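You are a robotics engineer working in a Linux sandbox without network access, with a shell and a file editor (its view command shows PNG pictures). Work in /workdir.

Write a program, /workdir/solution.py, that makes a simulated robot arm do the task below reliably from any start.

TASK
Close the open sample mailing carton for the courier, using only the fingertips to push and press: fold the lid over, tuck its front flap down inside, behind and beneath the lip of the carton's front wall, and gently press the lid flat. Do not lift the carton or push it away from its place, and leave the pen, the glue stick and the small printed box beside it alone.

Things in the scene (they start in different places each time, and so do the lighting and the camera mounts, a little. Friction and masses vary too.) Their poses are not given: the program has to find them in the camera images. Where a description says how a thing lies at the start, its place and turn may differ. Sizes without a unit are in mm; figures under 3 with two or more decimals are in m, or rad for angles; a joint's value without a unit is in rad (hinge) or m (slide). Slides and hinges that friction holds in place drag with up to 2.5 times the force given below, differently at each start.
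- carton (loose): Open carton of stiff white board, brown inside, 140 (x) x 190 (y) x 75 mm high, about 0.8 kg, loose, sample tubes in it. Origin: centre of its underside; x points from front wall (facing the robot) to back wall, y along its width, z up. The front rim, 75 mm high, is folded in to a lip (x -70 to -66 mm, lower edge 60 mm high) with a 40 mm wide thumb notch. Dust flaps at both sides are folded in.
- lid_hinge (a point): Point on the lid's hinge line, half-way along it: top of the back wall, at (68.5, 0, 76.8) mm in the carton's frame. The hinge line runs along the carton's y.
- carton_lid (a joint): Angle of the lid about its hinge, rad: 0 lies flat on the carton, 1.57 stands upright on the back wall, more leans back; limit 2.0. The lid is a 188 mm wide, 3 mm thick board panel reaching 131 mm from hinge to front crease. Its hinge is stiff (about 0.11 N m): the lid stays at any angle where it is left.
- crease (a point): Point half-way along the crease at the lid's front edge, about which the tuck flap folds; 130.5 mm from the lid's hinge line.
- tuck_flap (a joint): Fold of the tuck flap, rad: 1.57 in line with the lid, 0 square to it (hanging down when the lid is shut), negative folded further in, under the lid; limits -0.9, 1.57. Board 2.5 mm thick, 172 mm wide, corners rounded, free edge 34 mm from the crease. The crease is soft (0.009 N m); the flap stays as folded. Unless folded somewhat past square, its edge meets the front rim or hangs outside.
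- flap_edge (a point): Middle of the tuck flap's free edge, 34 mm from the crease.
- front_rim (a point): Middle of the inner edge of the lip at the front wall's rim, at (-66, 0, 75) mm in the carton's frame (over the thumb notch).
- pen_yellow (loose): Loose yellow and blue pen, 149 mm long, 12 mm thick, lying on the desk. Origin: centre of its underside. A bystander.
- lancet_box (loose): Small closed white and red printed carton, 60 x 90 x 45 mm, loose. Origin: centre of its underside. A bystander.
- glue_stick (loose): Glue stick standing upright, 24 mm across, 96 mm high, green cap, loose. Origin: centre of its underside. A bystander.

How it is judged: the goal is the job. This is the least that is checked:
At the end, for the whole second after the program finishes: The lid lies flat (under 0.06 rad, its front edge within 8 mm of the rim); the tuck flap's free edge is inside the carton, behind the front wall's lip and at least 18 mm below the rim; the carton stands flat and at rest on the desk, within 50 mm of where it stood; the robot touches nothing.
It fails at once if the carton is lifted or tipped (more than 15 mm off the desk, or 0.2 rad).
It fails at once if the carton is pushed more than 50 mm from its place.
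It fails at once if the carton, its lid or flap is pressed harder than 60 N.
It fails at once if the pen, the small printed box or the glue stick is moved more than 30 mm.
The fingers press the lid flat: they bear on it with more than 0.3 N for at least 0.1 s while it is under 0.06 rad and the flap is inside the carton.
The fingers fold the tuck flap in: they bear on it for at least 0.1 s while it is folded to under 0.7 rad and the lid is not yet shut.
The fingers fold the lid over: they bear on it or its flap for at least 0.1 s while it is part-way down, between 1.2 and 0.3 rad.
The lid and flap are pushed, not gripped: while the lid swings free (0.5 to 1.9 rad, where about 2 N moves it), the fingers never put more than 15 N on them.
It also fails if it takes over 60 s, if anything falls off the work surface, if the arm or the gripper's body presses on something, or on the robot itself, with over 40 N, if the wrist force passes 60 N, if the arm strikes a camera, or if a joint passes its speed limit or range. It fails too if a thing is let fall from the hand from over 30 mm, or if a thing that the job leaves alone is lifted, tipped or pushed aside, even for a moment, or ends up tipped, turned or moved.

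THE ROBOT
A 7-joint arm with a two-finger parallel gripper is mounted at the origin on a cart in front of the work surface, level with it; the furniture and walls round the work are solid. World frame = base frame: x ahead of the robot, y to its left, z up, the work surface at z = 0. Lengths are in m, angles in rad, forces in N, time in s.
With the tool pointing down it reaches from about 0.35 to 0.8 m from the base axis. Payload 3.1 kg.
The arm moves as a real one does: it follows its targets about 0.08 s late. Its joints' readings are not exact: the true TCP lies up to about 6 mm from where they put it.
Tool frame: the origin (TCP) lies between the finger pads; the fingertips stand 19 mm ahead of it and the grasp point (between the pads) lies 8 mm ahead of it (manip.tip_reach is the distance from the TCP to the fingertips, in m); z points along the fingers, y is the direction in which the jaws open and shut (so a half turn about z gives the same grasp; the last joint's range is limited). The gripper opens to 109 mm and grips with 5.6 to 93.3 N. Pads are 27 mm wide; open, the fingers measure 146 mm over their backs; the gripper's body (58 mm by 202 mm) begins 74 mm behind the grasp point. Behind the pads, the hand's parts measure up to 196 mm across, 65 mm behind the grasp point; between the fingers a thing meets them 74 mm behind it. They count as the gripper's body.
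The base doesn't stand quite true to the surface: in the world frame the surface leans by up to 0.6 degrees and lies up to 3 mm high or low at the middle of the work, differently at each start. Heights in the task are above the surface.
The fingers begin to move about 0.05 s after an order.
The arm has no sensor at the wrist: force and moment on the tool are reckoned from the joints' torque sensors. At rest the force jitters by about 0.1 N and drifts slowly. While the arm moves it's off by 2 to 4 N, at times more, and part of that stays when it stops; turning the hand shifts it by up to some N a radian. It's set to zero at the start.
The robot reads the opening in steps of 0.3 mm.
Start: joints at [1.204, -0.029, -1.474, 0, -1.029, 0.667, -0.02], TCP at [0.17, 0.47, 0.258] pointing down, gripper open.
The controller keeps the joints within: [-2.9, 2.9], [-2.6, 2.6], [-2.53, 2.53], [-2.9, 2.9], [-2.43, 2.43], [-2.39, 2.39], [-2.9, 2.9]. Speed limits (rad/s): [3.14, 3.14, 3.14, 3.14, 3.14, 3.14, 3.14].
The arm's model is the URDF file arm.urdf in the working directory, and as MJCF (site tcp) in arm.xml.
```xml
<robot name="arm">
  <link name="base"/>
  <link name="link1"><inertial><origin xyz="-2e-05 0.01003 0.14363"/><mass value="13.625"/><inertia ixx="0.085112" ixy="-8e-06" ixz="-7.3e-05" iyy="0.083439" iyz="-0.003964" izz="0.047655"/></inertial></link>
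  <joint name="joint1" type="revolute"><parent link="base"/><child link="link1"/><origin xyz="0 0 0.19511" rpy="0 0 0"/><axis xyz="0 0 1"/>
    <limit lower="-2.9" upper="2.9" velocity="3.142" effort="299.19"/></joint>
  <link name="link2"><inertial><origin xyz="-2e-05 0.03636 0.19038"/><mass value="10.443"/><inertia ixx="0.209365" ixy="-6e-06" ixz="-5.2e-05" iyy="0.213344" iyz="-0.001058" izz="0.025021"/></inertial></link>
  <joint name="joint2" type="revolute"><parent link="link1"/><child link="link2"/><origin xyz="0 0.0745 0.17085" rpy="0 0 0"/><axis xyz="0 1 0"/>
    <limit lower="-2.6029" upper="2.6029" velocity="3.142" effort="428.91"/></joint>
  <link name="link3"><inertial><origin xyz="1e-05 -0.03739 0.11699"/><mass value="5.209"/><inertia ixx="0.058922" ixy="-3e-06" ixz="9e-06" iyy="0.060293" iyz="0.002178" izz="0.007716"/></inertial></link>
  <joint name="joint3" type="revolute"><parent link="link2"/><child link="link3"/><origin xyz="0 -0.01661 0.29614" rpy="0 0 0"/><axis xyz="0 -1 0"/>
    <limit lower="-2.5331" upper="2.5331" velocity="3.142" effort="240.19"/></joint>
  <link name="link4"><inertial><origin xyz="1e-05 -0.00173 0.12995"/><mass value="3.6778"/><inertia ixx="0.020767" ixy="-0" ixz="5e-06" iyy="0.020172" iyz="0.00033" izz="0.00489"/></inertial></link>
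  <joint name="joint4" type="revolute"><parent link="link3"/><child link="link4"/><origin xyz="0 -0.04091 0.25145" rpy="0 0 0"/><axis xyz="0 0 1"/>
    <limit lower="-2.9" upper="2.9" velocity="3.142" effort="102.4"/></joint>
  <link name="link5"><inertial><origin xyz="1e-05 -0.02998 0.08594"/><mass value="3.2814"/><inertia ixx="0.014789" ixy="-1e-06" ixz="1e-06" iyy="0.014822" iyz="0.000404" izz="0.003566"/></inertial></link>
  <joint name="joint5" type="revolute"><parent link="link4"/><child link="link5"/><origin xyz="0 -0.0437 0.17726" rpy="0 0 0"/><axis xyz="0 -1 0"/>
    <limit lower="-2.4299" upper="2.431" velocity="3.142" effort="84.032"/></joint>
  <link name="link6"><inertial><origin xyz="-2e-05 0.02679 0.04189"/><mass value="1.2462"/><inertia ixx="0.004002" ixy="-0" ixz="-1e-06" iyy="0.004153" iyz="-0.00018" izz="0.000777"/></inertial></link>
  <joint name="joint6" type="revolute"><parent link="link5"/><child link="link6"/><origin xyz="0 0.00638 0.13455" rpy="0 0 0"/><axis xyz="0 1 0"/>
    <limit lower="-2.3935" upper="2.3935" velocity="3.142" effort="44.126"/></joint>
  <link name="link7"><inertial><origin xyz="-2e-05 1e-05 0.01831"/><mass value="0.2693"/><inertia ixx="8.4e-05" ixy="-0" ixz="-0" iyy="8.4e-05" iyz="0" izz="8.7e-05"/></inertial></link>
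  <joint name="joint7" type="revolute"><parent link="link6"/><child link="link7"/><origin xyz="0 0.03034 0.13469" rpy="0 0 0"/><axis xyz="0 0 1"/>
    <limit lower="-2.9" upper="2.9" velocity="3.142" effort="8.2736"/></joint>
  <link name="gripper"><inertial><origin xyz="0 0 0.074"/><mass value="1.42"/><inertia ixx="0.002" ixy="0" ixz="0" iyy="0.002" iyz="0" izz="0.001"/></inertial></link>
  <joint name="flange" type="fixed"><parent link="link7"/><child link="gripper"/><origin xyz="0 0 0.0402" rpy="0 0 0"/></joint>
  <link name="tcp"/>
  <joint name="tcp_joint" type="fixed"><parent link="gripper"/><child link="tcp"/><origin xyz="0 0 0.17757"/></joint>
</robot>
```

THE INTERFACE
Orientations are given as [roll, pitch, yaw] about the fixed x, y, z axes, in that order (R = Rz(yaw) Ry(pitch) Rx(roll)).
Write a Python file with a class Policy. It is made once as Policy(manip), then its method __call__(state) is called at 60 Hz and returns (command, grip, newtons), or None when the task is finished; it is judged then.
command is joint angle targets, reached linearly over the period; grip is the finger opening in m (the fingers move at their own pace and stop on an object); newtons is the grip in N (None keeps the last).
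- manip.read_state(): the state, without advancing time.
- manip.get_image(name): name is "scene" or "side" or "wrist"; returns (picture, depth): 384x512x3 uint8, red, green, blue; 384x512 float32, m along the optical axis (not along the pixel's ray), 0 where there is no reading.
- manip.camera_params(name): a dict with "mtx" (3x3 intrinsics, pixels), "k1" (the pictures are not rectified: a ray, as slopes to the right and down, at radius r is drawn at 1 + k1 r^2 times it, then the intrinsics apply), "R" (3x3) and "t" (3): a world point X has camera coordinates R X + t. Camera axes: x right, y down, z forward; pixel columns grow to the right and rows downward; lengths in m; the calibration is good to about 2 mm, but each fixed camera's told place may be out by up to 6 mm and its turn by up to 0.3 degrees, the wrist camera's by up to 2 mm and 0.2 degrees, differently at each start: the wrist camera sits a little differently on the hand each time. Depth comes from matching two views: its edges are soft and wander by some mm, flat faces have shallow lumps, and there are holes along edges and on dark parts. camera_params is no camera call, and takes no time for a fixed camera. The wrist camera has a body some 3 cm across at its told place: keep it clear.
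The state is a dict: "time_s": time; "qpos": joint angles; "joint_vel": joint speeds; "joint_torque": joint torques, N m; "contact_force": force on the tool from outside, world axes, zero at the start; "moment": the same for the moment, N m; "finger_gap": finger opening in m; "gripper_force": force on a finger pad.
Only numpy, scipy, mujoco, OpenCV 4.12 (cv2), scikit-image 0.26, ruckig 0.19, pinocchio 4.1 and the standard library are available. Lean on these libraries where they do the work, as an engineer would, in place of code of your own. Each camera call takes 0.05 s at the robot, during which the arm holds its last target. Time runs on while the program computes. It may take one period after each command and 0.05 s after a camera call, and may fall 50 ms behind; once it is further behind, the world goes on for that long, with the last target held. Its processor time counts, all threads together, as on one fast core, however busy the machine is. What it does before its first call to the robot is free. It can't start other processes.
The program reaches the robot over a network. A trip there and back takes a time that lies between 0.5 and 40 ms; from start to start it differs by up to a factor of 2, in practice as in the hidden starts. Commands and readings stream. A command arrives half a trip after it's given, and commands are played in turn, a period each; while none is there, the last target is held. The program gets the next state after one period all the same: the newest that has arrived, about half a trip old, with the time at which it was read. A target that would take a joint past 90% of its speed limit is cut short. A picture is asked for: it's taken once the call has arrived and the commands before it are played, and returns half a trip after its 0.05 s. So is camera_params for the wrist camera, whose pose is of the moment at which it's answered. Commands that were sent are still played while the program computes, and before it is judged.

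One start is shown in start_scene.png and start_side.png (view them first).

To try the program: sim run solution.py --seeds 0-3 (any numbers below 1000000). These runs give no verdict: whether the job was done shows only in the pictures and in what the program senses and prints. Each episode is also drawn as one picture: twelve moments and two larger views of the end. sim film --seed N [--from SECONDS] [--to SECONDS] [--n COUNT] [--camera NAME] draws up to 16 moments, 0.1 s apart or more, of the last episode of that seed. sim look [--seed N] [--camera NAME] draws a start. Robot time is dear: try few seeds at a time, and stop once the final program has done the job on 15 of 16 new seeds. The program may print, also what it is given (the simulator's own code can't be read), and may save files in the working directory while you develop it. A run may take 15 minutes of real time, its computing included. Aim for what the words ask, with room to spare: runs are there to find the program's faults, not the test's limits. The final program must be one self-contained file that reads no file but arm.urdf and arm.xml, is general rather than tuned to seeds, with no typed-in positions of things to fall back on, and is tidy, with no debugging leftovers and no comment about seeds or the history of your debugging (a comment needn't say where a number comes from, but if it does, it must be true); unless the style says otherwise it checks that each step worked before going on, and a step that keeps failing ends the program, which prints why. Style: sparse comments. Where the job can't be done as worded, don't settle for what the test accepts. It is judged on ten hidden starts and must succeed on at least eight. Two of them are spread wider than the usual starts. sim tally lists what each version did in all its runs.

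```bash
cd /workdir; ls -la; cat arm.xml; sim --help; nproc
```

View /workdir/start_scene.png

View /workdir/start_side.png

```text
total 584
drwxr-xr-x  3 agent agent   4096 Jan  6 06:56 .
drwxr-xr-x 23 root  root    4096 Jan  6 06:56 ..
-rw-r--r--  1 agent agent   3497 Jan  1  1970 arm.urdf
-rw-r--r--  1 agent agent   2431 Jan  1  1970 arm.xml
drwxr-xr-x  2 agent agent   4096 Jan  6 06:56 pics
-rw-r--r--  1 agent agent 233984 Jan  1  1970 start_scene.png
-rw-r--r--  1 agent agent 338547 Jan  1  1970 start_side.png
<mujoco model="arm">
  <compiler angle="radian" eulerseq="XYZ"/>
  <worldbody>
    <body name="link1" pos="0 0 0.19511" euler="0 0 0">
      <joint name="joint1" axis="0 0 1" range="-2.9 2.9" armature="8.43"/>
      <inertial pos="-2e-05 0.01003 0.14363" mass="13.625" fullinertia="0.085112 0.083439 0.047655 -8e-06 -7.3e-05 -0.003964"/>
      <body name="link2" pos="0 0.0745 0.17085" euler="0 0 0">
        <joint name="joint2" axis="0 1 0" range="-2.6029 2.6029" armature="14.2"/>
        <inertial pos="-2e-05 0.03636 0.19038" mass="10.443" fullinertia="0.209365 0.213344 0.025021 -6e-06 -5.2e-05 -0.001058"/>
        <body name="link3" pos="0 -0.01661 0.29614" euler="0 0 0">
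          <joint name="joint3" axis="0 -1 0" range="-2.5331 2.5331" armature="4.96"/>
          <inertial pos="1e-05 -0.03739 0.11699" mass="5.209" fullinertia="0.058922 0.060293 0.007716 -3e-06 9e-06 0.002178"/>
          <body name="link4" pos="0 -0.04091 0.25145" euler="0 0 0">
            <joint name="joint4" axis="0 0 1" range="-2.9 2.9" armature="1.03"/>
            <inertial pos="1e-05 -0.00173 0.12995" mass="3.6778" fullinertia="0.020767 0.020172 0.00489 -0 5e-06 0.00033"/>
            <body name="link5" pos="0 -0.0437 0.17726" euler="0 0 0">
              <joint name="joint5" axis="0 -1 0" range="-2.4299 2.431" armature="0.686"/>
              <inertial pos="1e-05 -0.02998 0.08594" mass="3.2814" fullinertia="0.014789 0.014822 0.003566 -1e-06 1e-06 0.000404"/>
              <body name="link6" pos="0 0.00638 0.13455" euler="0 0 0">
                <joint name="joint6" axis="0 1 0" range="-2.3935 2.3935" armature="0.344"/>
                <inertial pos="-2e-05 0.02679 0.04189" mass="1.2462" fullinertia="0.004002 0.004153 0.000777 -0 -1e-06 -0.00018"/>
                <body name="link7" pos="0 0.03034 0.13469" euler="0 0 0">
                  <joint name="joint7" axis="0 0 1" range="-2.9 2.9" armature="0.0209"/>
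                  <inertial pos="-2e-05 1e-05 0.01831" mass="0.2693" fullinertia="8.4e-05 8.4e-05 8.7e-05 -0 -0 0"/>
                  <body name="gripper" pos="0 0 0.0402" euler="0 0 0">
                    <inertial pos="0 0 0.074" mass="1.42" diaginertia="0.002 0.002 0.001"/>
                    <site name="tcp" pos="0 0 0.17757"/>
                  </body>
                </body>
              </body>
            </body>
          </body>
        </body>
      </body>
    </body>
  </worldbody>
</mujoco>usage: sim [-h] {run,look,film,tally} ...

positional arguments:
  {run,look,film,tally}

options:
  -h, --help            show this help message and exit
4
```

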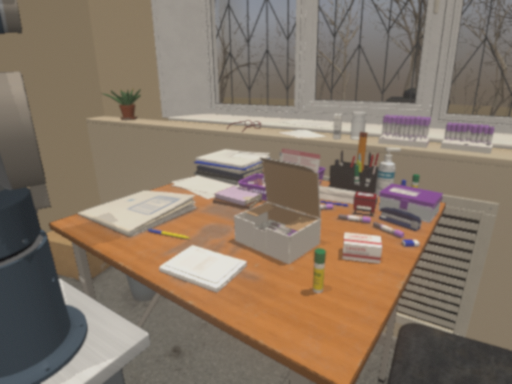

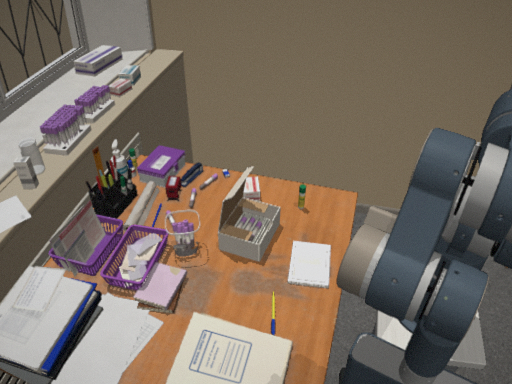

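```bash
cd /workdir; sim run -h; sim look -h; sim film -h; sim tally; for s in 1 2 3; do sim look --seed $s --camera side; done; sim look --seed 1 --camera wrist; ls pics
```

```text
usage: sim run [-h] [--seeds SEEDS] [--film] program

positional arguments:
  program

options:
  -h, --help     show this help message and exit
  --seeds SEEDS
  --film
usage: sim look [-h] [--seed SEED] [--camera CAMERA]

options:
  -h, --help       show this help message and exit
  --seed SEED
  --camera CAMERA
usage: sim film [-h] [--seed SEED] [--from START] [--to STOP] [--n N]
                [--camera CAMERA]

options:
  -h, --help       show this help message and exit
  --seed SEED
  --from START
  --to STOP
  --n N
  --camera CAMERA
no runs yet
picture: /workdir/pics/look_1.png
picture: /workdir/pics/look_2.png
picture: /workdir/pics/look_3.png
picture: /workdir/pics/look_4.png
look_1.png
look_2.png
look_3.png
look_4.png
```

View /workdir/pics/look_1.png

View /workdir/pics/look_2.png

View /workdir/pics/look_3.png

View /workdir/pics/look_4.png

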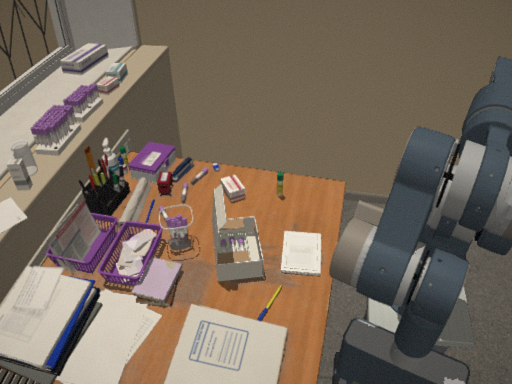

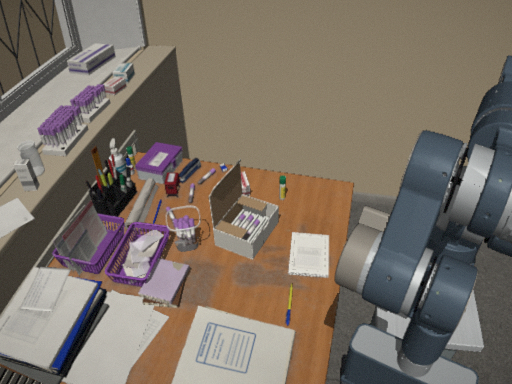

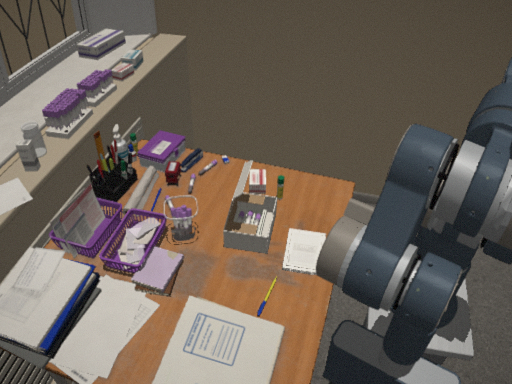

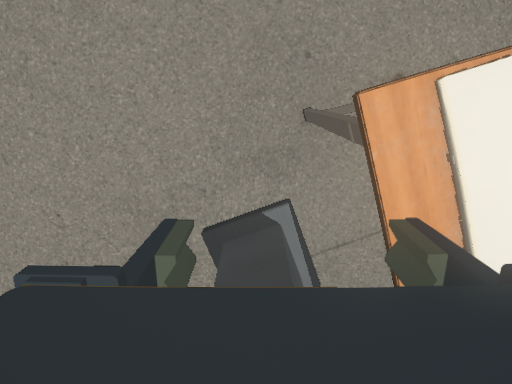

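```bash
cd /workdir; mkdir -p dev; cat > dev/cap.py <<'E'
import numpy as np, pickle, time
class Policy:
    def __init__(s, m):
        s.m=m
    def __call__(s, st):
        d={'st':st}
        for c in ('scene','side','wrist'):
            d[c]=(s.m.get_image(c), s.m.camera_params(c))
            p=d[c][1]; print(c,p, -np.array(p['R']).T@p['t'])
        print(st, s.m.tip_reach, [a for a in dir(s.m) if a[0]!='_'])
        pickle.dump(d,open('/workdir/dev/cap_%d.pkl'%(time.time()*1000%1e7),'wb'))
        return None
E
sim run dev/cap.py --seeds 0-2; ls dev pics
```

```text
seed 0: ran (1.57 s)
  peaks (forces smoothed over 0.04 s; joint_speed as a share of its limit): {'wrist_N': 0.63, 'joint_speed': 0.0}
  printed:
    scene {'mtx': array([[328.26045008,   0.        , 258.10818227],
           [  0.        , 328.26045008, 190.32298478],
           [  0.        ,   0.        ,   1.        ]]), 'k1': -0.04360381003428359, 'R': array([[ 0.51670823, -0.85540908, -0.03588743],
           [-0.28868172, -0.13460926, -0.94791519],
           [ 0.80602448,  0.50015563, -0.31649468]]), 't': array([-0.42615196,  0.2755663 ,  0.55330028])} [-0.14622639 -0.60417673  0.42103658]
    side {'mtx': array([[427.35064864,   0.        , 254.57836351],
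           [  0.        , 427.35064864, 194.91962333],
           [  0.        ,   0.        ,   1.        ]]), 'k1': -0.15353150498150486, 'R': array([[-0.98090567, -0.19416588, -0.01112089],
           [-0.11567831,  0.62845078, -0.76919968],
           [ 0.15634127, -0.75322588, -0.63891171]]), 't': array([0.48550575, 0.2987147 , 1.20865692])} [0.3218272  0.81693285 1.00739557]
    wrist {'mtx': array([[335.79022456,   0.        , 255.5048895 ],
           [  0.        , 335.79022456, 189.12267057],
           [  0.        ,   0.        ,   1.        ]]), 'k1': -0.05799450809125097, 'R': array([[ 0.94057656, -0.33957234, -0.00252118],
           [-0.32546572, -0.9035715 ,  0.27862271],
           [-0.09689063, -0.26124543, -0.96039733]]), 't': array([0.02309319, 0.4374458 , 0.54661495])} [0.17361457 0.54590602 0.40314343]
    {'time_s': 0.0, 'qpos': array([ 1.20397965e+00, -2.19117621e-02, -1.48629291e+00,  1.35778225e-03,
           -1.03165403e+00,  6.67080336e-01, -1.99510716e-02]), 'joint_vel': array([-0.00240993, -0.00699245,  0.0048266 , -0.00055893,  0.00407341,
            0.00251764,  0.00065773]), 'joint_torque': array([-1.09180204e-01, -4.93025968e+01,  4.94332850e+01, -2.60757393e+00,
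            3.62797247e+00, -4.88134579e-02,  5.68969458e-02]), 'contact_force': array([0., 0., 0.]), 'moment': array([-0.00186037, -0.00120336, -0.00279829]), 'gripper_force': 0.0, 'finger_gap': 0.10945999999999999} 0.019 ['MotionError', 'camera_params', 'get_image', 'read_state', 'tip_reach']
seed 1: ran (1.52 s)
  peaks (forces smoothed over 0.04 s; joint_speed as a share of its limit): {'wrist_N': 0.57, 'joint_speed': 0.0}
  printed:
    scene {'mtx': array([[328.26045008,   0.        , 258.10818227],
           [  0.        , 328.26045008, 190.32298478],
           [  0.        ,   0.        ,   1.        ]]), 'k1': -0.04360381003428359, 'R': array([[ 0.52270319, -0.85247611, -0.00811449],
           [-0.28326156, -0.16469105, -0.94479614],
           [ 0.80407976,  0.49614648, -0.32755825]]), 't': array([-0.42751699,  0.27335064,  0.53165617])} [-0.12659974 -0.58320896  0.42893991]
    side {'mtx': array([[427.35064864,   0.        , 254.57836351],
           [  0.        , 427.35064864, 194.91962333],
           [  0.        ,   0.        ,   1.        ]]), 'k1': -0.15353150498150486, 'R': array([[-0.98429473, -0.17651466,  0.00254337],
           [-0.11604933,  0.63613217, -0.762803  ],
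           [ 0.13302799, -0.75111813, -0.64662594]]), 't': array([0.48581365, 0.2941719 , 1.23742988])} [0.34770946 0.82807704 1.02331386]
    wrist {'mtx': array([[335.79022456,   0.        , 255.5048895 ],
           [  0.        , 335.79022456, 189.12267057],
           [  0.        ,   0.        ,   1.        ]]), 'k1': -0.05799450809125097, 'R': array([[ 0.94060317, -0.33949824, -0.00257334],
           [-0.32537768, -0.90359334,  0.2786547 ],
           [-0.09692804, -0.26126619, -0.96038791]]), 't': array([0.02312894, 0.4373913 , 0.54664681])} [0.17354761 0.54589643 0.40317136]
    {'time_s': 0.0, 'qpos': array([ 1.20407511e+00, -2.19615066e-02, -1.48634594e+00,  1.37319472e-03,
           -1.03169973e+00,  6.67209813e-01, -2.00125727e-02]), 'joint_vel': array([-0.00187797, -0.00591569,  0.01046423,  0.0019842 ,  0.00453043,
            0.00018576,  0.00138268]), 'joint_torque': array([ -0.46658156, -48.72566474,  49.50085457,  -2.61520613,
             3.77053998,  -0.06179918,   0.05606905]), 'contact_force': array([0., 0., 0.]), 'moment': array([ 0.00276138, -0.00631792,  0.00186922]), 'gripper_force': 0.0, 'finger_gap': 0.10945999999999999} 0.019 ['MotionError', 'camera_params', 'get_image', 'read_state', 'tip_reach']
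seed 2: ran (1.57 s)
  peaks (forces smoothed over 0.04 s; joint_speed as a share of its limit): {'wrist_N': 0.65, 'joint_speed': 0.0}
  printed:
    scene {'mtx': array([[328.26045008,   0.        , 258.10818227],
           [  0.        , 328.26045008, 190.32298478],
           [  0.        ,   0.        ,   1.        ]]), 'k1': -0.04360381003428359, 'R': array([[ 0.52202701, -0.85292525, -0.00251442],
           [-0.27827625, -0.1675289 , -0.9457782 ],
           [ 0.80625686,  0.49442147, -0.32480345]]), 't': array([-0.43582713,  0.25782046,  0.5593431 ])} [-0.15171537 -0.60508682  0.42442168]
    side {'mtx': array([[427.35064864,   0.        , 254.57836351],
           [  0.        , 427.35064864, 194.91962333],
           [  0.        ,   0.        ,   1.        ]]), 'k1': -0.15353150498150486, 'R': array([[-0.98081933, -0.1935358 , -0.02318065],
           [-0.10937253,  0.6448874 , -0.75641119],
           [ 0.16134155, -0.73936739, -0.65368553]]), 't': array([0.51747826, 0.28572697, 1.21657423])} [0.34251939 0.81538416 1.02337952]
    wrist {'mtx': array([[335.79022456,   0.        , 255.5048895 ],
           [  0.        , 335.79022456, 189.12267057],
           [  0.        ,   0.        ,   1.        ]]), 'k1': -0.05799450809125097, 'R': array([[ 0.94057011, -0.33959025, -0.0025146 ],
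           [-0.32547822, -0.90354735,  0.27868641],
           [-0.09691125, -0.26130566, -0.96037886]]), 't': array([0.02309059, 0.43741336, 0.54660655])} [0.17362253 0.5458964  0.40310628]
    {'time_s': 0.0, 'qpos': array([ 1.20403740e+00, -2.18640927e-02, -1.48631378e+00,  1.34372708e-03,
           -1.03166658e+00,  6.67176871e-01, -1.99919314e-02]), 'joint_vel': array([ 0.00245634, -0.00458136,  0.00878357, -0.00311368,  0.0049576 ,
           -0.00068217,  0.00064346]), 'joint_torque': array([-1.90482427e-02, -4.94158474e+01,  4.93605330e+01, -2.58871945e+00,
            3.62486139e+00, -3.60168118e-02, -9.88782795e-03]), 'contact_force': array([0., 0., 0.]), 'moment': array([ 0.00069544,  0.00362818, -0.00197604]), 'gripper_force': 0.0, 'finger_gap': 0.10945999999999999} 0.019 ['MotionError', 'camera_params', 'get_image', 'read_state', 'tip_reach']
3 run
dev:
cap.py
cap_8608391.pkl
cap_8608426.pkl
cap_8608859.pkl

pics:
look_1.png
look_2.png
look_3.png
look_4.png
```

```bash
cd /workdir; cat > dev/v.py <<'E'
import numpy as np, pickle, glob, cv2
def cloud(depth,p):
    K=p['mtx']; v,u=np.mgrid[:384,:512]
    xd=(u-K[0,2])/K[0,0]; yd=(v-K[1,2])/K[1,1]; x,y=xd,yd
    for _ in range(8):
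        f=1+p['k1']*(x*x+y*y); x,y=xd/f,yd/f
    P=np.stack([x*depth,y*depth,depth],-1)
    return (P-p['t'])@p['R']
if __name__=='__main__':
  rows=[]
  for f in sorted(glob.glob('dev/cap_*.pkl')):
    d=pickle.load(open(f,'rb')); row=[]
    for c in ('scene','side'):
        (im,de),p=d[c]; P=cloud(de,p)[de>0]; C=im[de>0]
        o=np.argsort(P[:,2]);P=P[o];C=C[o]
        H=np.zeros((500,500,3),np.uint8); G=H.copy()
        col=cv2.applyColorMap(np.clip(P[:,2]/.25*255,0,255).astype(np.uint8)[:,None],cv2.COLORMAP_TURBO)[:,0]
        for q,cc,c2 in zip(P,col,C):
            i,j=int((1.1-q[0])*500),int((.5-q[1])*500)
            if 0<=i<500 and 0<=j<500 and -.02<q[2]<.3: H[i:i+2,j:j+2]=cc; G[i:i+2,j:j+2]=c2[::-1]
        row+=[H,G]
    rows.append(np.hstack(row))
  cv2.imwrite('dev/o.png',np.vstack(rows))
E
python3 dev/v.py; python3 -c "import matplotlib"
```

View /workdir/dev/o.png

```text
Traceback (most recent call last):
  File "<string>", line 1, in <module>
    import matplotlib
ModuleNotFoundError: No module named 'matplotlib'
```

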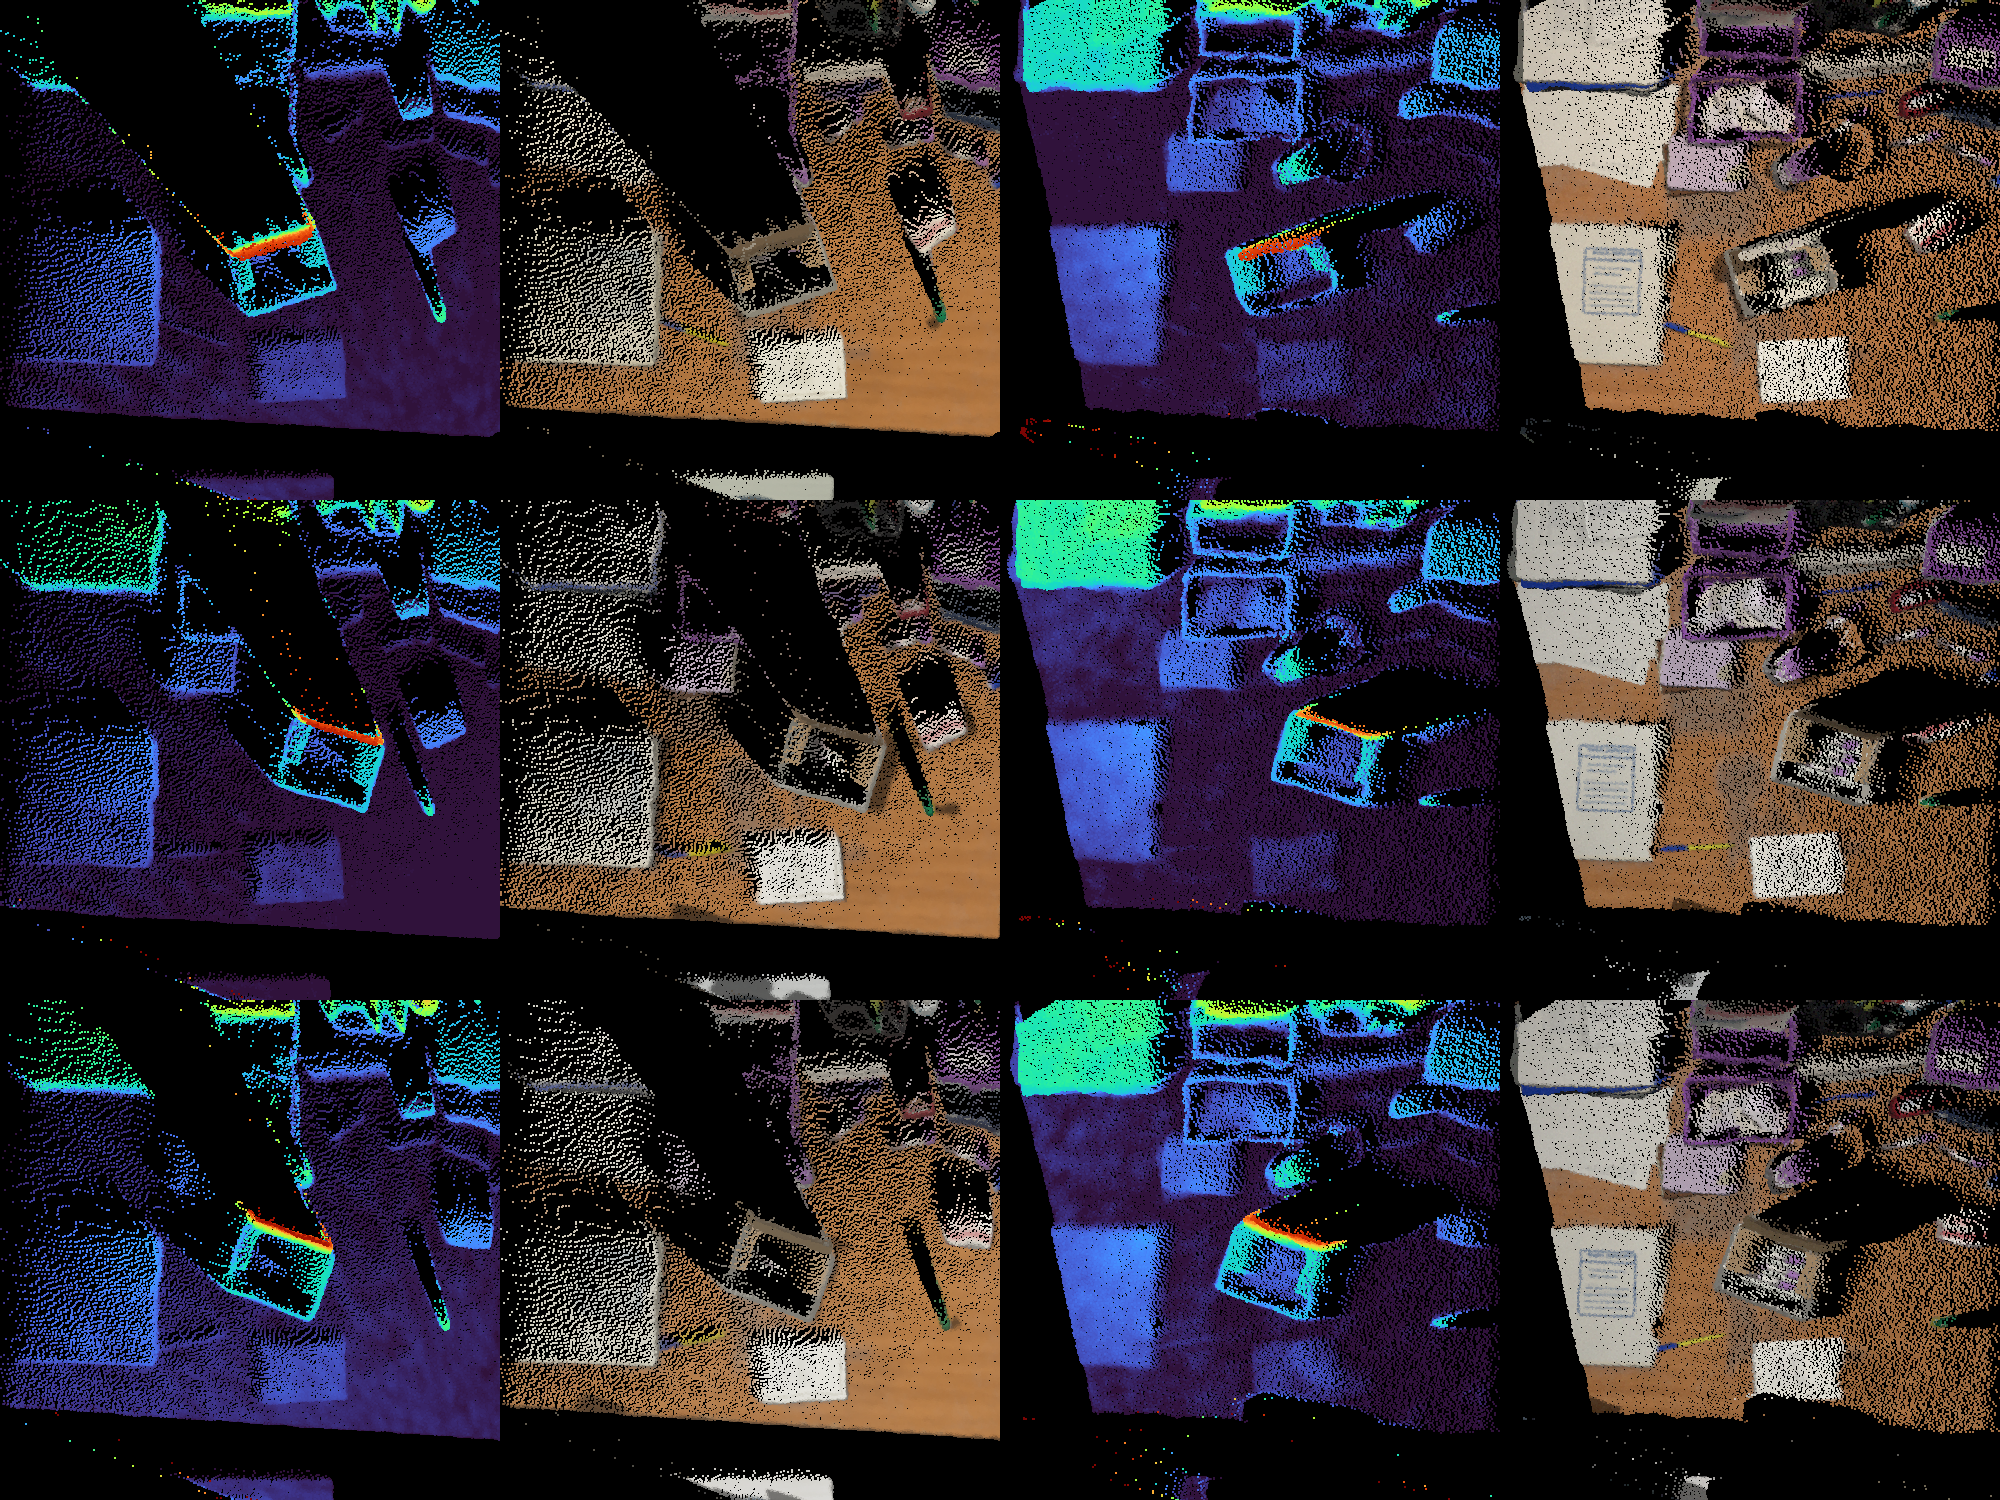

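```bash
cd /workdir; cat > dev/core.py <<'E'
import os
from dataclasses import dataclass, replace

import cv2
import mujoco
import numpy as np
from scipy import ndimage
from scipy.optimize import least_squares
from scipy.spatial.transform import Rotation

DT = 1 / 60
HINGE = np.array([0.0685, 0.0, 0.0768])
LID_LEN, FLAP_LEN = 0.1305, 0.034
UP = np.array([0.0, 0.0, 1.0])
ACROSS = np.array([0.0, 1.0, 0.0])


class Failure(Exception):
    pass


def rot(axis, angle):
    return Rotation.from_euler(axis, angle).as_matrix()


def lid_axes(lid):
    return np.array([-np.cos(lid), 0, np.sin(lid)]), np.array([np.sin(lid), 0, np.cos(lid)])


def flap_axes(lid, flap):
    return lid_axes(lid + flap - np.pi / 2)


@dataclass
class Carton:
    x: float
    y: float
    z: float
    yaw: float
    lid: float
    flap: float

    def to_world(self, p):
        return p @ rot("z", self.yaw).T + (self.x, self.y, self.z)

    def to_local(self, p):
        return (p - (self.x, self.y, self.z)) @ rot("z", self.yaw)

    @property
    def crease(self):
        return HINGE + LID_LEN * lid_axes(self.lid)[0]

    def distances(self, points):
        p = self.to_local(points)
        def box(q, half):
            d = np.abs(q) - half
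            return np.linalg.norm(np.maximum(d, 0), axis=1) + np.minimum(d.max(axis=1), 0)
        def panel(root, axes, length, width, thick):
            q = (p - root - axes[0] * length / 2) @ np.array([axes[0], ACROSS, axes[1]]).T
            return box(q, np.array([length, width, thick]) / 2)
        a = np.abs(p)
        a[:, 2] = p[:, 2]
        return np.array([
            box(a - (0.0685, 0, 0.0375), (0.0015, 0.095, 0.0375)),
            box(a - (0, 0.0935, 0.0375), (0.070, 0.0015, 0.0375)),
            panel(HINGE, lid_axes(self.lid), LID_LEN, 0.188, 0.003),
            panel(self.crease, flap_axes(self.lid, self.flap), FLAP_LEN, 0.172, 0.0025)])


def point_cloud(depth, cam):
    v, u = np.nonzero(depth > 0)
    pix = np.stack([u, v], axis=1).astype(float)[:, None]
    rays = cv2.undistortPoints(pix, cam["mtx"], np.array([cam["k1"], 0, 0, 0]))[:, 0]
    p = np.c_[rays, np.ones(len(rays))] * depth[v, u][:, None]
    return (p - cam["t"]) @ cam["R"]


class Arm:
    def __init__(self):
        self.model = mujoco.MjModel.from_xml_path("arm.xml")
        self.data = mujoco.MjData(self.model)

    def fk(self, q):
        self.data.qpos[:] = q
        mujoco.mj_kinematics(self.model, self.data)
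        return self.data.site_xpos[0].copy(), self.data.site_xmat[0].reshape(3, 3).copy()

    def ik(self, pos, R, q, rest):
        q = q.copy()
        J = np.zeros((6, 7))
        for i in range(50):
            p, Rq = self.fk(q)
            e = np.r_[pos - p, Rotation.from_matrix(R @ Rq.T).as_rotvec()]
            if i and np.abs(e).max() < 1e-5:
                return q
            mujoco.mj_comPos(self.model, self.data)
            mujoco.mj_jacSite(self.model, self.data, J[:3], J[3:], 0)
            Ji = J.T @ np.linalg.inv(J @ J.T + 1e-6 * np.eye(6))
            dq = Ji @ e
            if i == 0:
                dq += 0.02 * (np.eye(7) - Ji @ J) @ (rest - q)
            q += dq * min(1, 0.2 / np.abs(dq).max())
        raise Failure("out of reach")
E
cat > dev/t1.py <<'E'
import sys; sys.path.insert(0,'dev')
from core import *
import pickle,glob
from dataclasses import astuple
def fit(c,pts,scales=(0.01,0.004)):
    for s in scales:
        near=pts[c.distances(pts).min(0)<4*s]
        near=near[::max(1,len(near)//2500)]
        r=least_squares(lambda v:Carton(*v).distances(near).min(0),astuple(c),loss='cauchy',f_scale=s/2,x_scale=[.01,.01,.01,.1,.1,.3],max_nfev=20)
        c=Carton(*r.x)
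    return c
def rough(P):
    r=np.hypot(P[:,0],P[:,1]); P=P[(r>.3)&(r<.9)&(P[:,0]>.25)&(P[:,2]>.025)&(P[:,2]<.27)]
    T=P[(P[:,2]>.12)&(P[:,2]<.19)]
    ij=((T[:,:2]+1)/.01).astype(int); G=np.zeros((200,200)); np.add.at(G,tuple(ij.T),1)
    lab,n=ndimage.label(G>=3,np.ones((3,3)))
    L=lab[tuple(ij.T)]
    k=np.argmax(np.bincount(L)[1:])+1
    Q=T[L==k][:,:2]; m=Q.mean(0); w,V=np.linalg.eigh(np.cov(Q.T)); ax=V[:,0]*np.sign(V[:,0]@m)
    o=m-ax*.0685
    c=Carton(o[0],o[1],0,np.arctan2(ax[1],ax[0]),1.57,1.0)
    return fit(c,P)
if __name__=='__main__':
  A=Arm()
  for f in sorted(glob.glob('dev/cap_*.pkl')):
    d=pickle.load(open(f,'rb'))
    P=np.vstack([point_cloud(d[c][0][1],d[c][1]) for c in('scene','side')])
    print(np.round(astuple(rough(P)),3))
    p,R=A.fk(d['st']['qpos']); w=d['wrist'][1]
    print(R.T@(-w['R'].T@w['t']-p), (w['R']@R).round(3))
  print(R)
E
time python3 dev/t1.py
```

```text
[ 0.561 -0.062  0.003  0.311  1.461  0.736]
[-0.07580758  0.02177623 -0.15711335] [[-0.    -1.     0.001]
 [ 0.966 -0.    -0.258]
 [ 0.258  0.001  0.966]]
[ 0.574 -0.157  0.002 -0.287  1.599  1.016]
[-0.07580408  0.02173882 -0.15707848] [[-0.    -1.     0.001]
 [ 0.966 -0.    -0.258]
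 [ 0.258  0.001  0.966]]
[ 0.556 -0.055  0.026 -0.33   1.716 10.728]
[-0.07578198  0.02178176 -0.15706676] [[-0.    -1.     0.001]
 [ 0.966 -0.    -0.258]
 [ 0.258  0.001  0.966]]
[[-0.33970601 -0.94048884 -0.00897562]
 [-0.94028613  0.33981991 -0.01960658]
 [ 0.02148986  0.00177917 -0.99976748]]

real	0m3.324s
user	0m5.133s
sys	0m0.261s
```

```bash
cd /workdir; cat dev/core.py > dev/p1.py; cat >> dev/p1.py <<'E'
import pickle,time
from dataclasses import astuple
def fit(c,pts,scales=(0.01,0.004)):
    for s in scales:
        near=pts[c.distances(pts).min(0)<4*s]
        near=near[::max(1,len(near)//1500)]
        r=least_squares(lambda v:np.r_[Carton(*v).distances(near).min(0)],astuple(c),loss='cauchy',f_scale=s/2,x_scale=[.01,.01,.01,.1,.1,.3],max_nfev=15,bounds=([-2,-2,-.008,-4,-.1,-.9],[2,2,.008,4,2.1,1.65]))
        c=Carton(*r.x)
    return c
def rough(P):
    r=np.hypot(P[:,0],P[:,1]); P=P[(r>.3)&(r<.9)&(P[:,0]>.25)&(P[:,2]>.025)&(P[:,2]<.27)]
    T=P[(P[:,2]>.12)&(P[:,2]<.19)]
    ij=((T[:,:2]+1)/.01).astype(int); G=np.zeros((200,200)); np.add.at(G,tuple(ij.T),1)
    lab,n=ndimage.label(G>=3,np.ones((3,3)))
    L=lab[tuple(ij.T)]
    k=np.argmax(np.bincount(L)[1:])+1
    Q=T[L==k][:,:2]; m=Q.mean(0); w,V=np.linalg.eigh(np.cov(Q.T)); ax=V[:,0]*np.sign(V[:,0]@m)
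    o=m-ax*.0685
    c=Carton(o[0],o[1],0,np.arctan2(ax[1],ax[0]),1.57,1.0)
    return fit(c,P)
class Policy:
    def __init__(s,m):
        s.arm=Arm(); s.m=m; s.g=s.run(); s.log=[]
    def __call__(s,st):
        s.st=st
        return next(s.g,None)
    def pose(s,c,tip,tilt):
        R=rot('z',c.yaw)@rot('y',np.pi-tilt)
        return c.to_world(np.array(tip))-R[:,2]*.019,R
    def move(s,p,R,v=.25):
        p0,R0=s.arm.fk(s.q); w=Rotation.from_matrix(R@R0.T).as_rotvec()
        n=int(max(np.linalg.norm(p-p0)/v,np.linalg.norm(w)/.9,.3)*1.57/DT)
        for i in range(1,n+1):
            a=.5-.5*np.cos(np.pi*i/n)
            s.q=s.arm.ik(p0+a*(p-p0),Rotation.from_rotvec(a*w).as_matrix()@R0,s.q,s.rest)
            yield s.q,0.,10
        for i in range(20): yield s.q,0.,10
    def snap(s,cams=('wrist',)):
        d={c:(s.m.get_image(c),s.m.camera_params(c)) for c in cams}; d['st']=s.st; d['q']=s.q; s.log.append(d); return d
    def run(s):
        s.q=s.st['qpos'].copy(); s.rest=np.array([0,-.03,-1.47,0,-1.03,.67,0])
        d=s.snap(('scene','side'))
        c=rough(np.vstack([point_cloud(d[k][0][1],d[k][1]) for k in('scene','side')])); print(c)
        p,R=s.arm.fk(s.q)
        yield from s.move(p+[0.05,0,.08],R)
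        yield from s.move(np.array([.45,.25,.34]),rot('y',np.pi))
        for tip,t in(([-.12,0,.28],.35),([-.1,0,.2],.45),([-.08,0,.29],0),([-.02,0,.28],0)):
            yield from s.move(*s.pose(c,tip,t)); s.snap(('wrist','scene','side')); print(s.q.round(2),(s.st['qpos']-s.q).round(4),s.st['contact_force'],s.st['time_s'])
        pickle.dump((astuple(c),s.log),open('dev/v_%d.pkl'%(time.time()*1000%1e7),'wb'))
E
sim run dev/p1.py --seeds 0; cat > dev/show.py <<'E'
import pickle,sys,cv2,numpy as np
c,log=pickle.load(open(sys.argv[1],'rb'))
T=[]
for d in log:
    if 'wrist' in d:
        (im,de),p=d['wrist']; col=cv2.applyColorMap(np.clip((de-.1)/.4*255,0,255).astype(np.uint8),cv2.COLORMAP_TURBO); col[de==0]=0
        T.append(np.hstack([im[...,::-1],col]+[d[k][0][0][...,::-1] for k in('scene',) if k in d]))
cv2.imwrite('dev/o.png',np.vstack(T))
E
python3 dev/show.py dev/v_*.pkl
```

View /workdir/dev/o.png

```text
seed 0: ran (10.84 s, 0.16 s of it while the program computed)
  peaks (forces smoothed over 0.04 s; joint_speed as a share of its limit): {'wrist_N': 6.02, 'joint_speed': 0.46}
  printed:
    Carton(x=np.float64(0.5551079280855102), y=np.float64(-0.05482916428445567), z=np.float64(0.006098411403211342), yaw=np.float64(-0.3307044963084234), lid=np.float64(1.7050499154466918), flap=np.float64(1.4389659296479373))
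    [ 0.1  -0.62 -1.89 -0.14 -1.18  0.38  0.41] [-0.0003 -0.0001 -0.0001  0.0003  0.      0.0003 -0.    ] [  5.93154019 -10.14938467   2.24179217] 5.6917
    [ 0.15 -0.69 -2.14 -0.21 -1.12  0.18  0.49] [ 0.0007  0.0007  0.0015 -0.0001  0.0003 -0.0005 -0.0001] [ 5.02568312 -9.30294809  1.91035036] 6.8083
    [-0.08 -0.09 -1.41  0.   -1.08  0.74  0.25] [-0.0006 -0.0017 -0.0002 -0.0009  0.0006 -0.0011  0.0002] [  6.8076506  -10.22692613  -0.86141427] 8.1917
    [-0.11  0.08 -1.28  0.   -0.99  0.79  0.22] [ 0.0008 -0.0024 -0.0004  0.0002 -0.0007  0.0005  0.    ] [ 6.46241341 -9.59094984 -0.04750642] 9.2667
seed 0 drawn, picture: /workdir/pics/film_4_0.png
1 run
```

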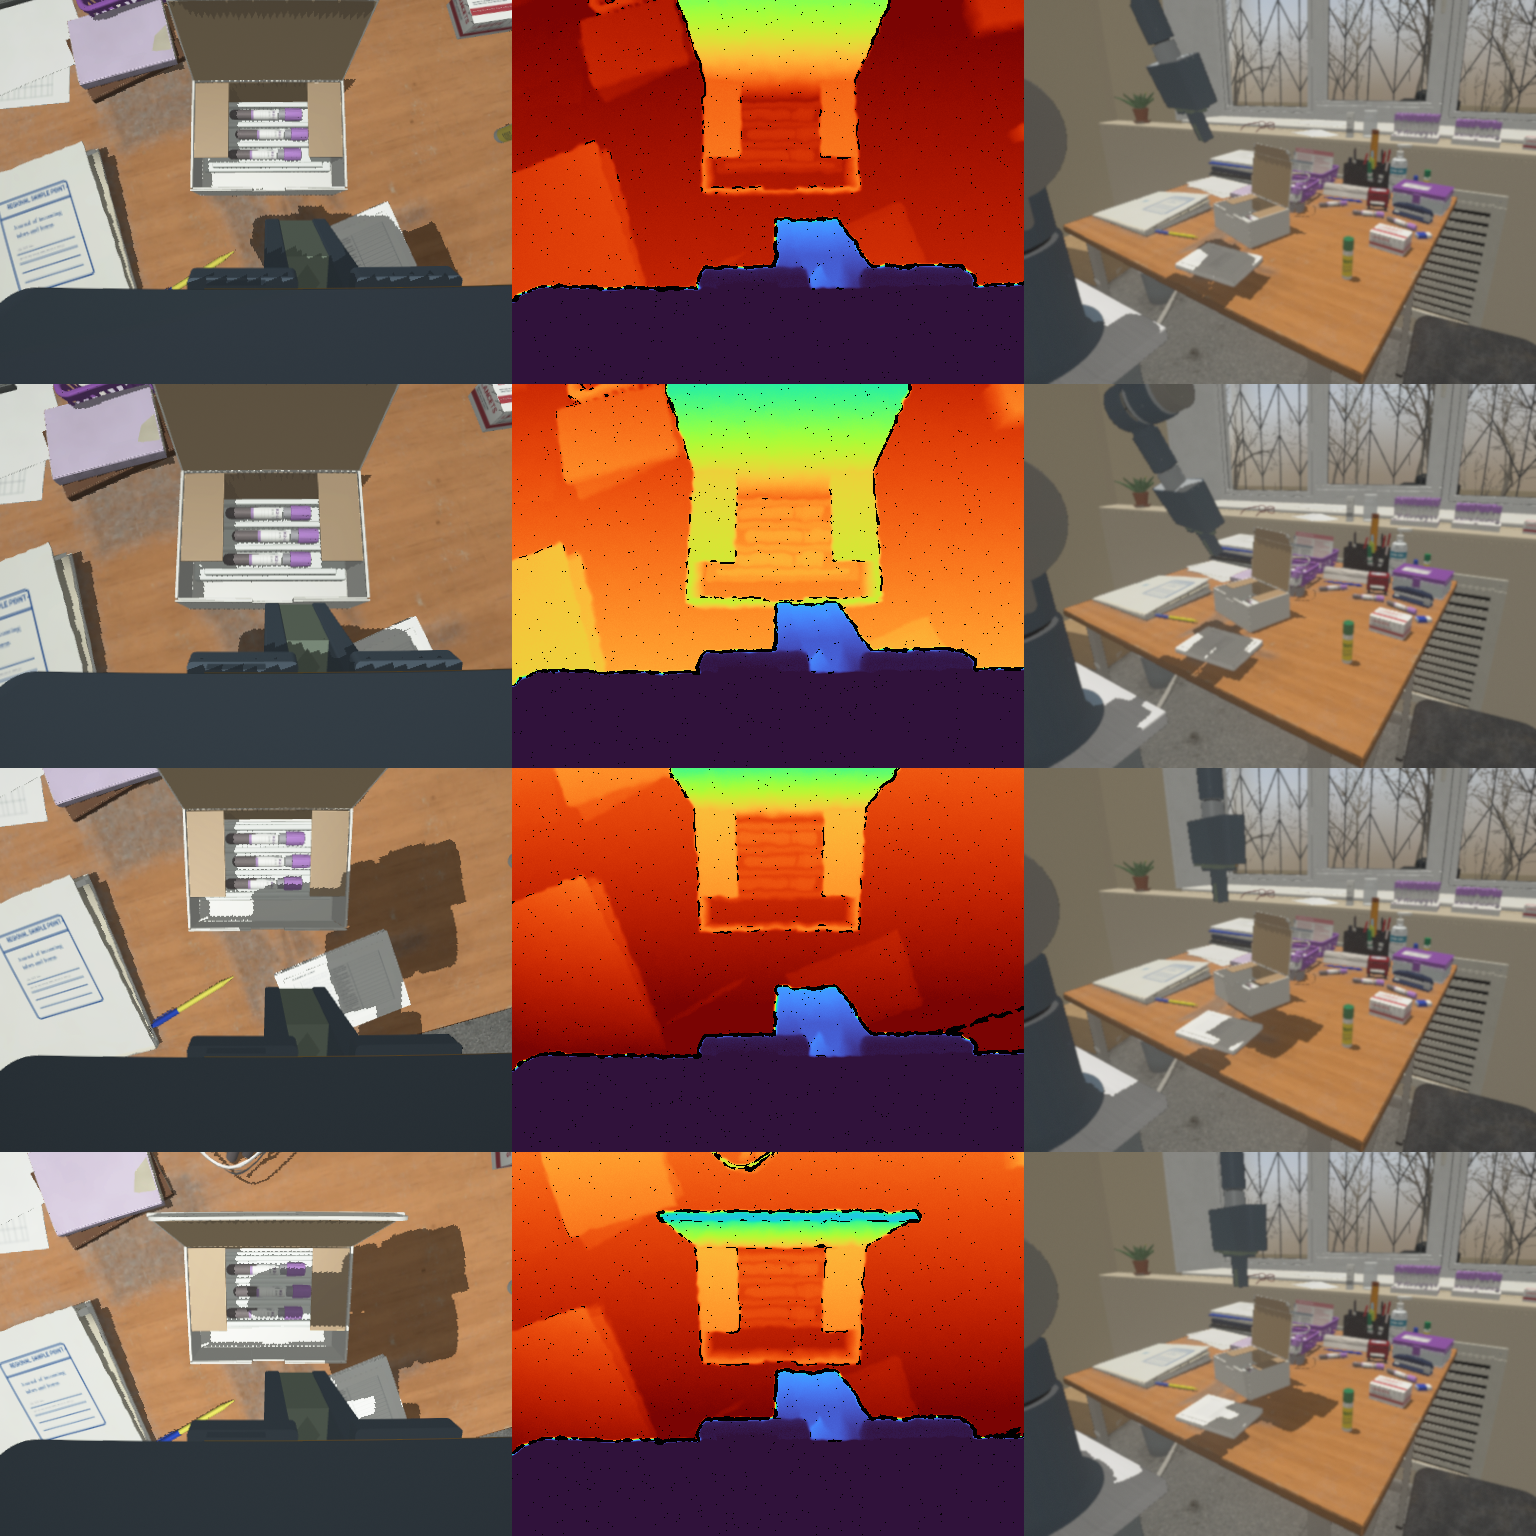

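```bash
cd /workdir; cat > dev/xs.py <<'E'
import sys; sys.path.insert(0,'dev')
from p1 import *
import glob
c,log=pickle.load(open(glob.glob('dev/v_*.pkl')[0],'rb')); c=Carton(*c); A=Arm()
def plot(P,ax,org,s,n=600):
    I=np.full((n,n,3),255,np.uint8)
    for k in range(-40,40):
        a=int((k*.01-org[0])*s); b=n-int((k*.01-org[1])*s); col=(120,120,255) if k==0 else (200,200,200) if k%5==0 else (235,235,235)
        cv2.line(I,(a,0),(a,n),col); cv2.line(I,(0,b),(n,b),col)
    u=((P[:,ax[0]]-org[0])*s).astype(int); v=n-((P[:,ax[1]]-org[1])*s).astype(int); k=(u>=0)&(u<n)&(v>=0)&(v<n); I[v[k],u[k]]=0
    return I
T=[]
for d in log[1:]:
    P=point_cloud(d['wrist'][0][1],d['wrist'][1]); c2=fit(c,P[P[:,2]>.02]); print(np.round(astuple(c2),4))
    Q=c.to_local(P); T.append(plot(Q[abs(Q[:,1])<.08],(0,2),(-.12,-.01),2200))
p,R=A.fk(d['st']['qpos']); F=(P-p)@R; F=F[F[:,2]<.03]
T+= [plot(F[abs(F[:,1])<.02],(0,2),(-.07,-.1),4500),plot(F,(1,2),(-.07,-.1),4500)]
cv2.imwrite('dev/o.png',np.vstack([np.hstack(T[:3]),np.hstack(T[3:])]))
E
python3 dev/xs.py
```

View /workdir/dev/o.png

```text
[ 0.5507 -0.0488  0.0061 -0.3277  1.7066  1.439 ]
[ 5.5100e-01 -4.5300e-02  9.0000e-04 -3.2560e-01  1.7198e+00  1.4390e+00]
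[ 0.5485 -0.0444  0.0028 -0.3267  1.7288  1.439 ]
[ 0.5506 -0.0454  0.008  -0.3257  1.7165  1.2948]
```

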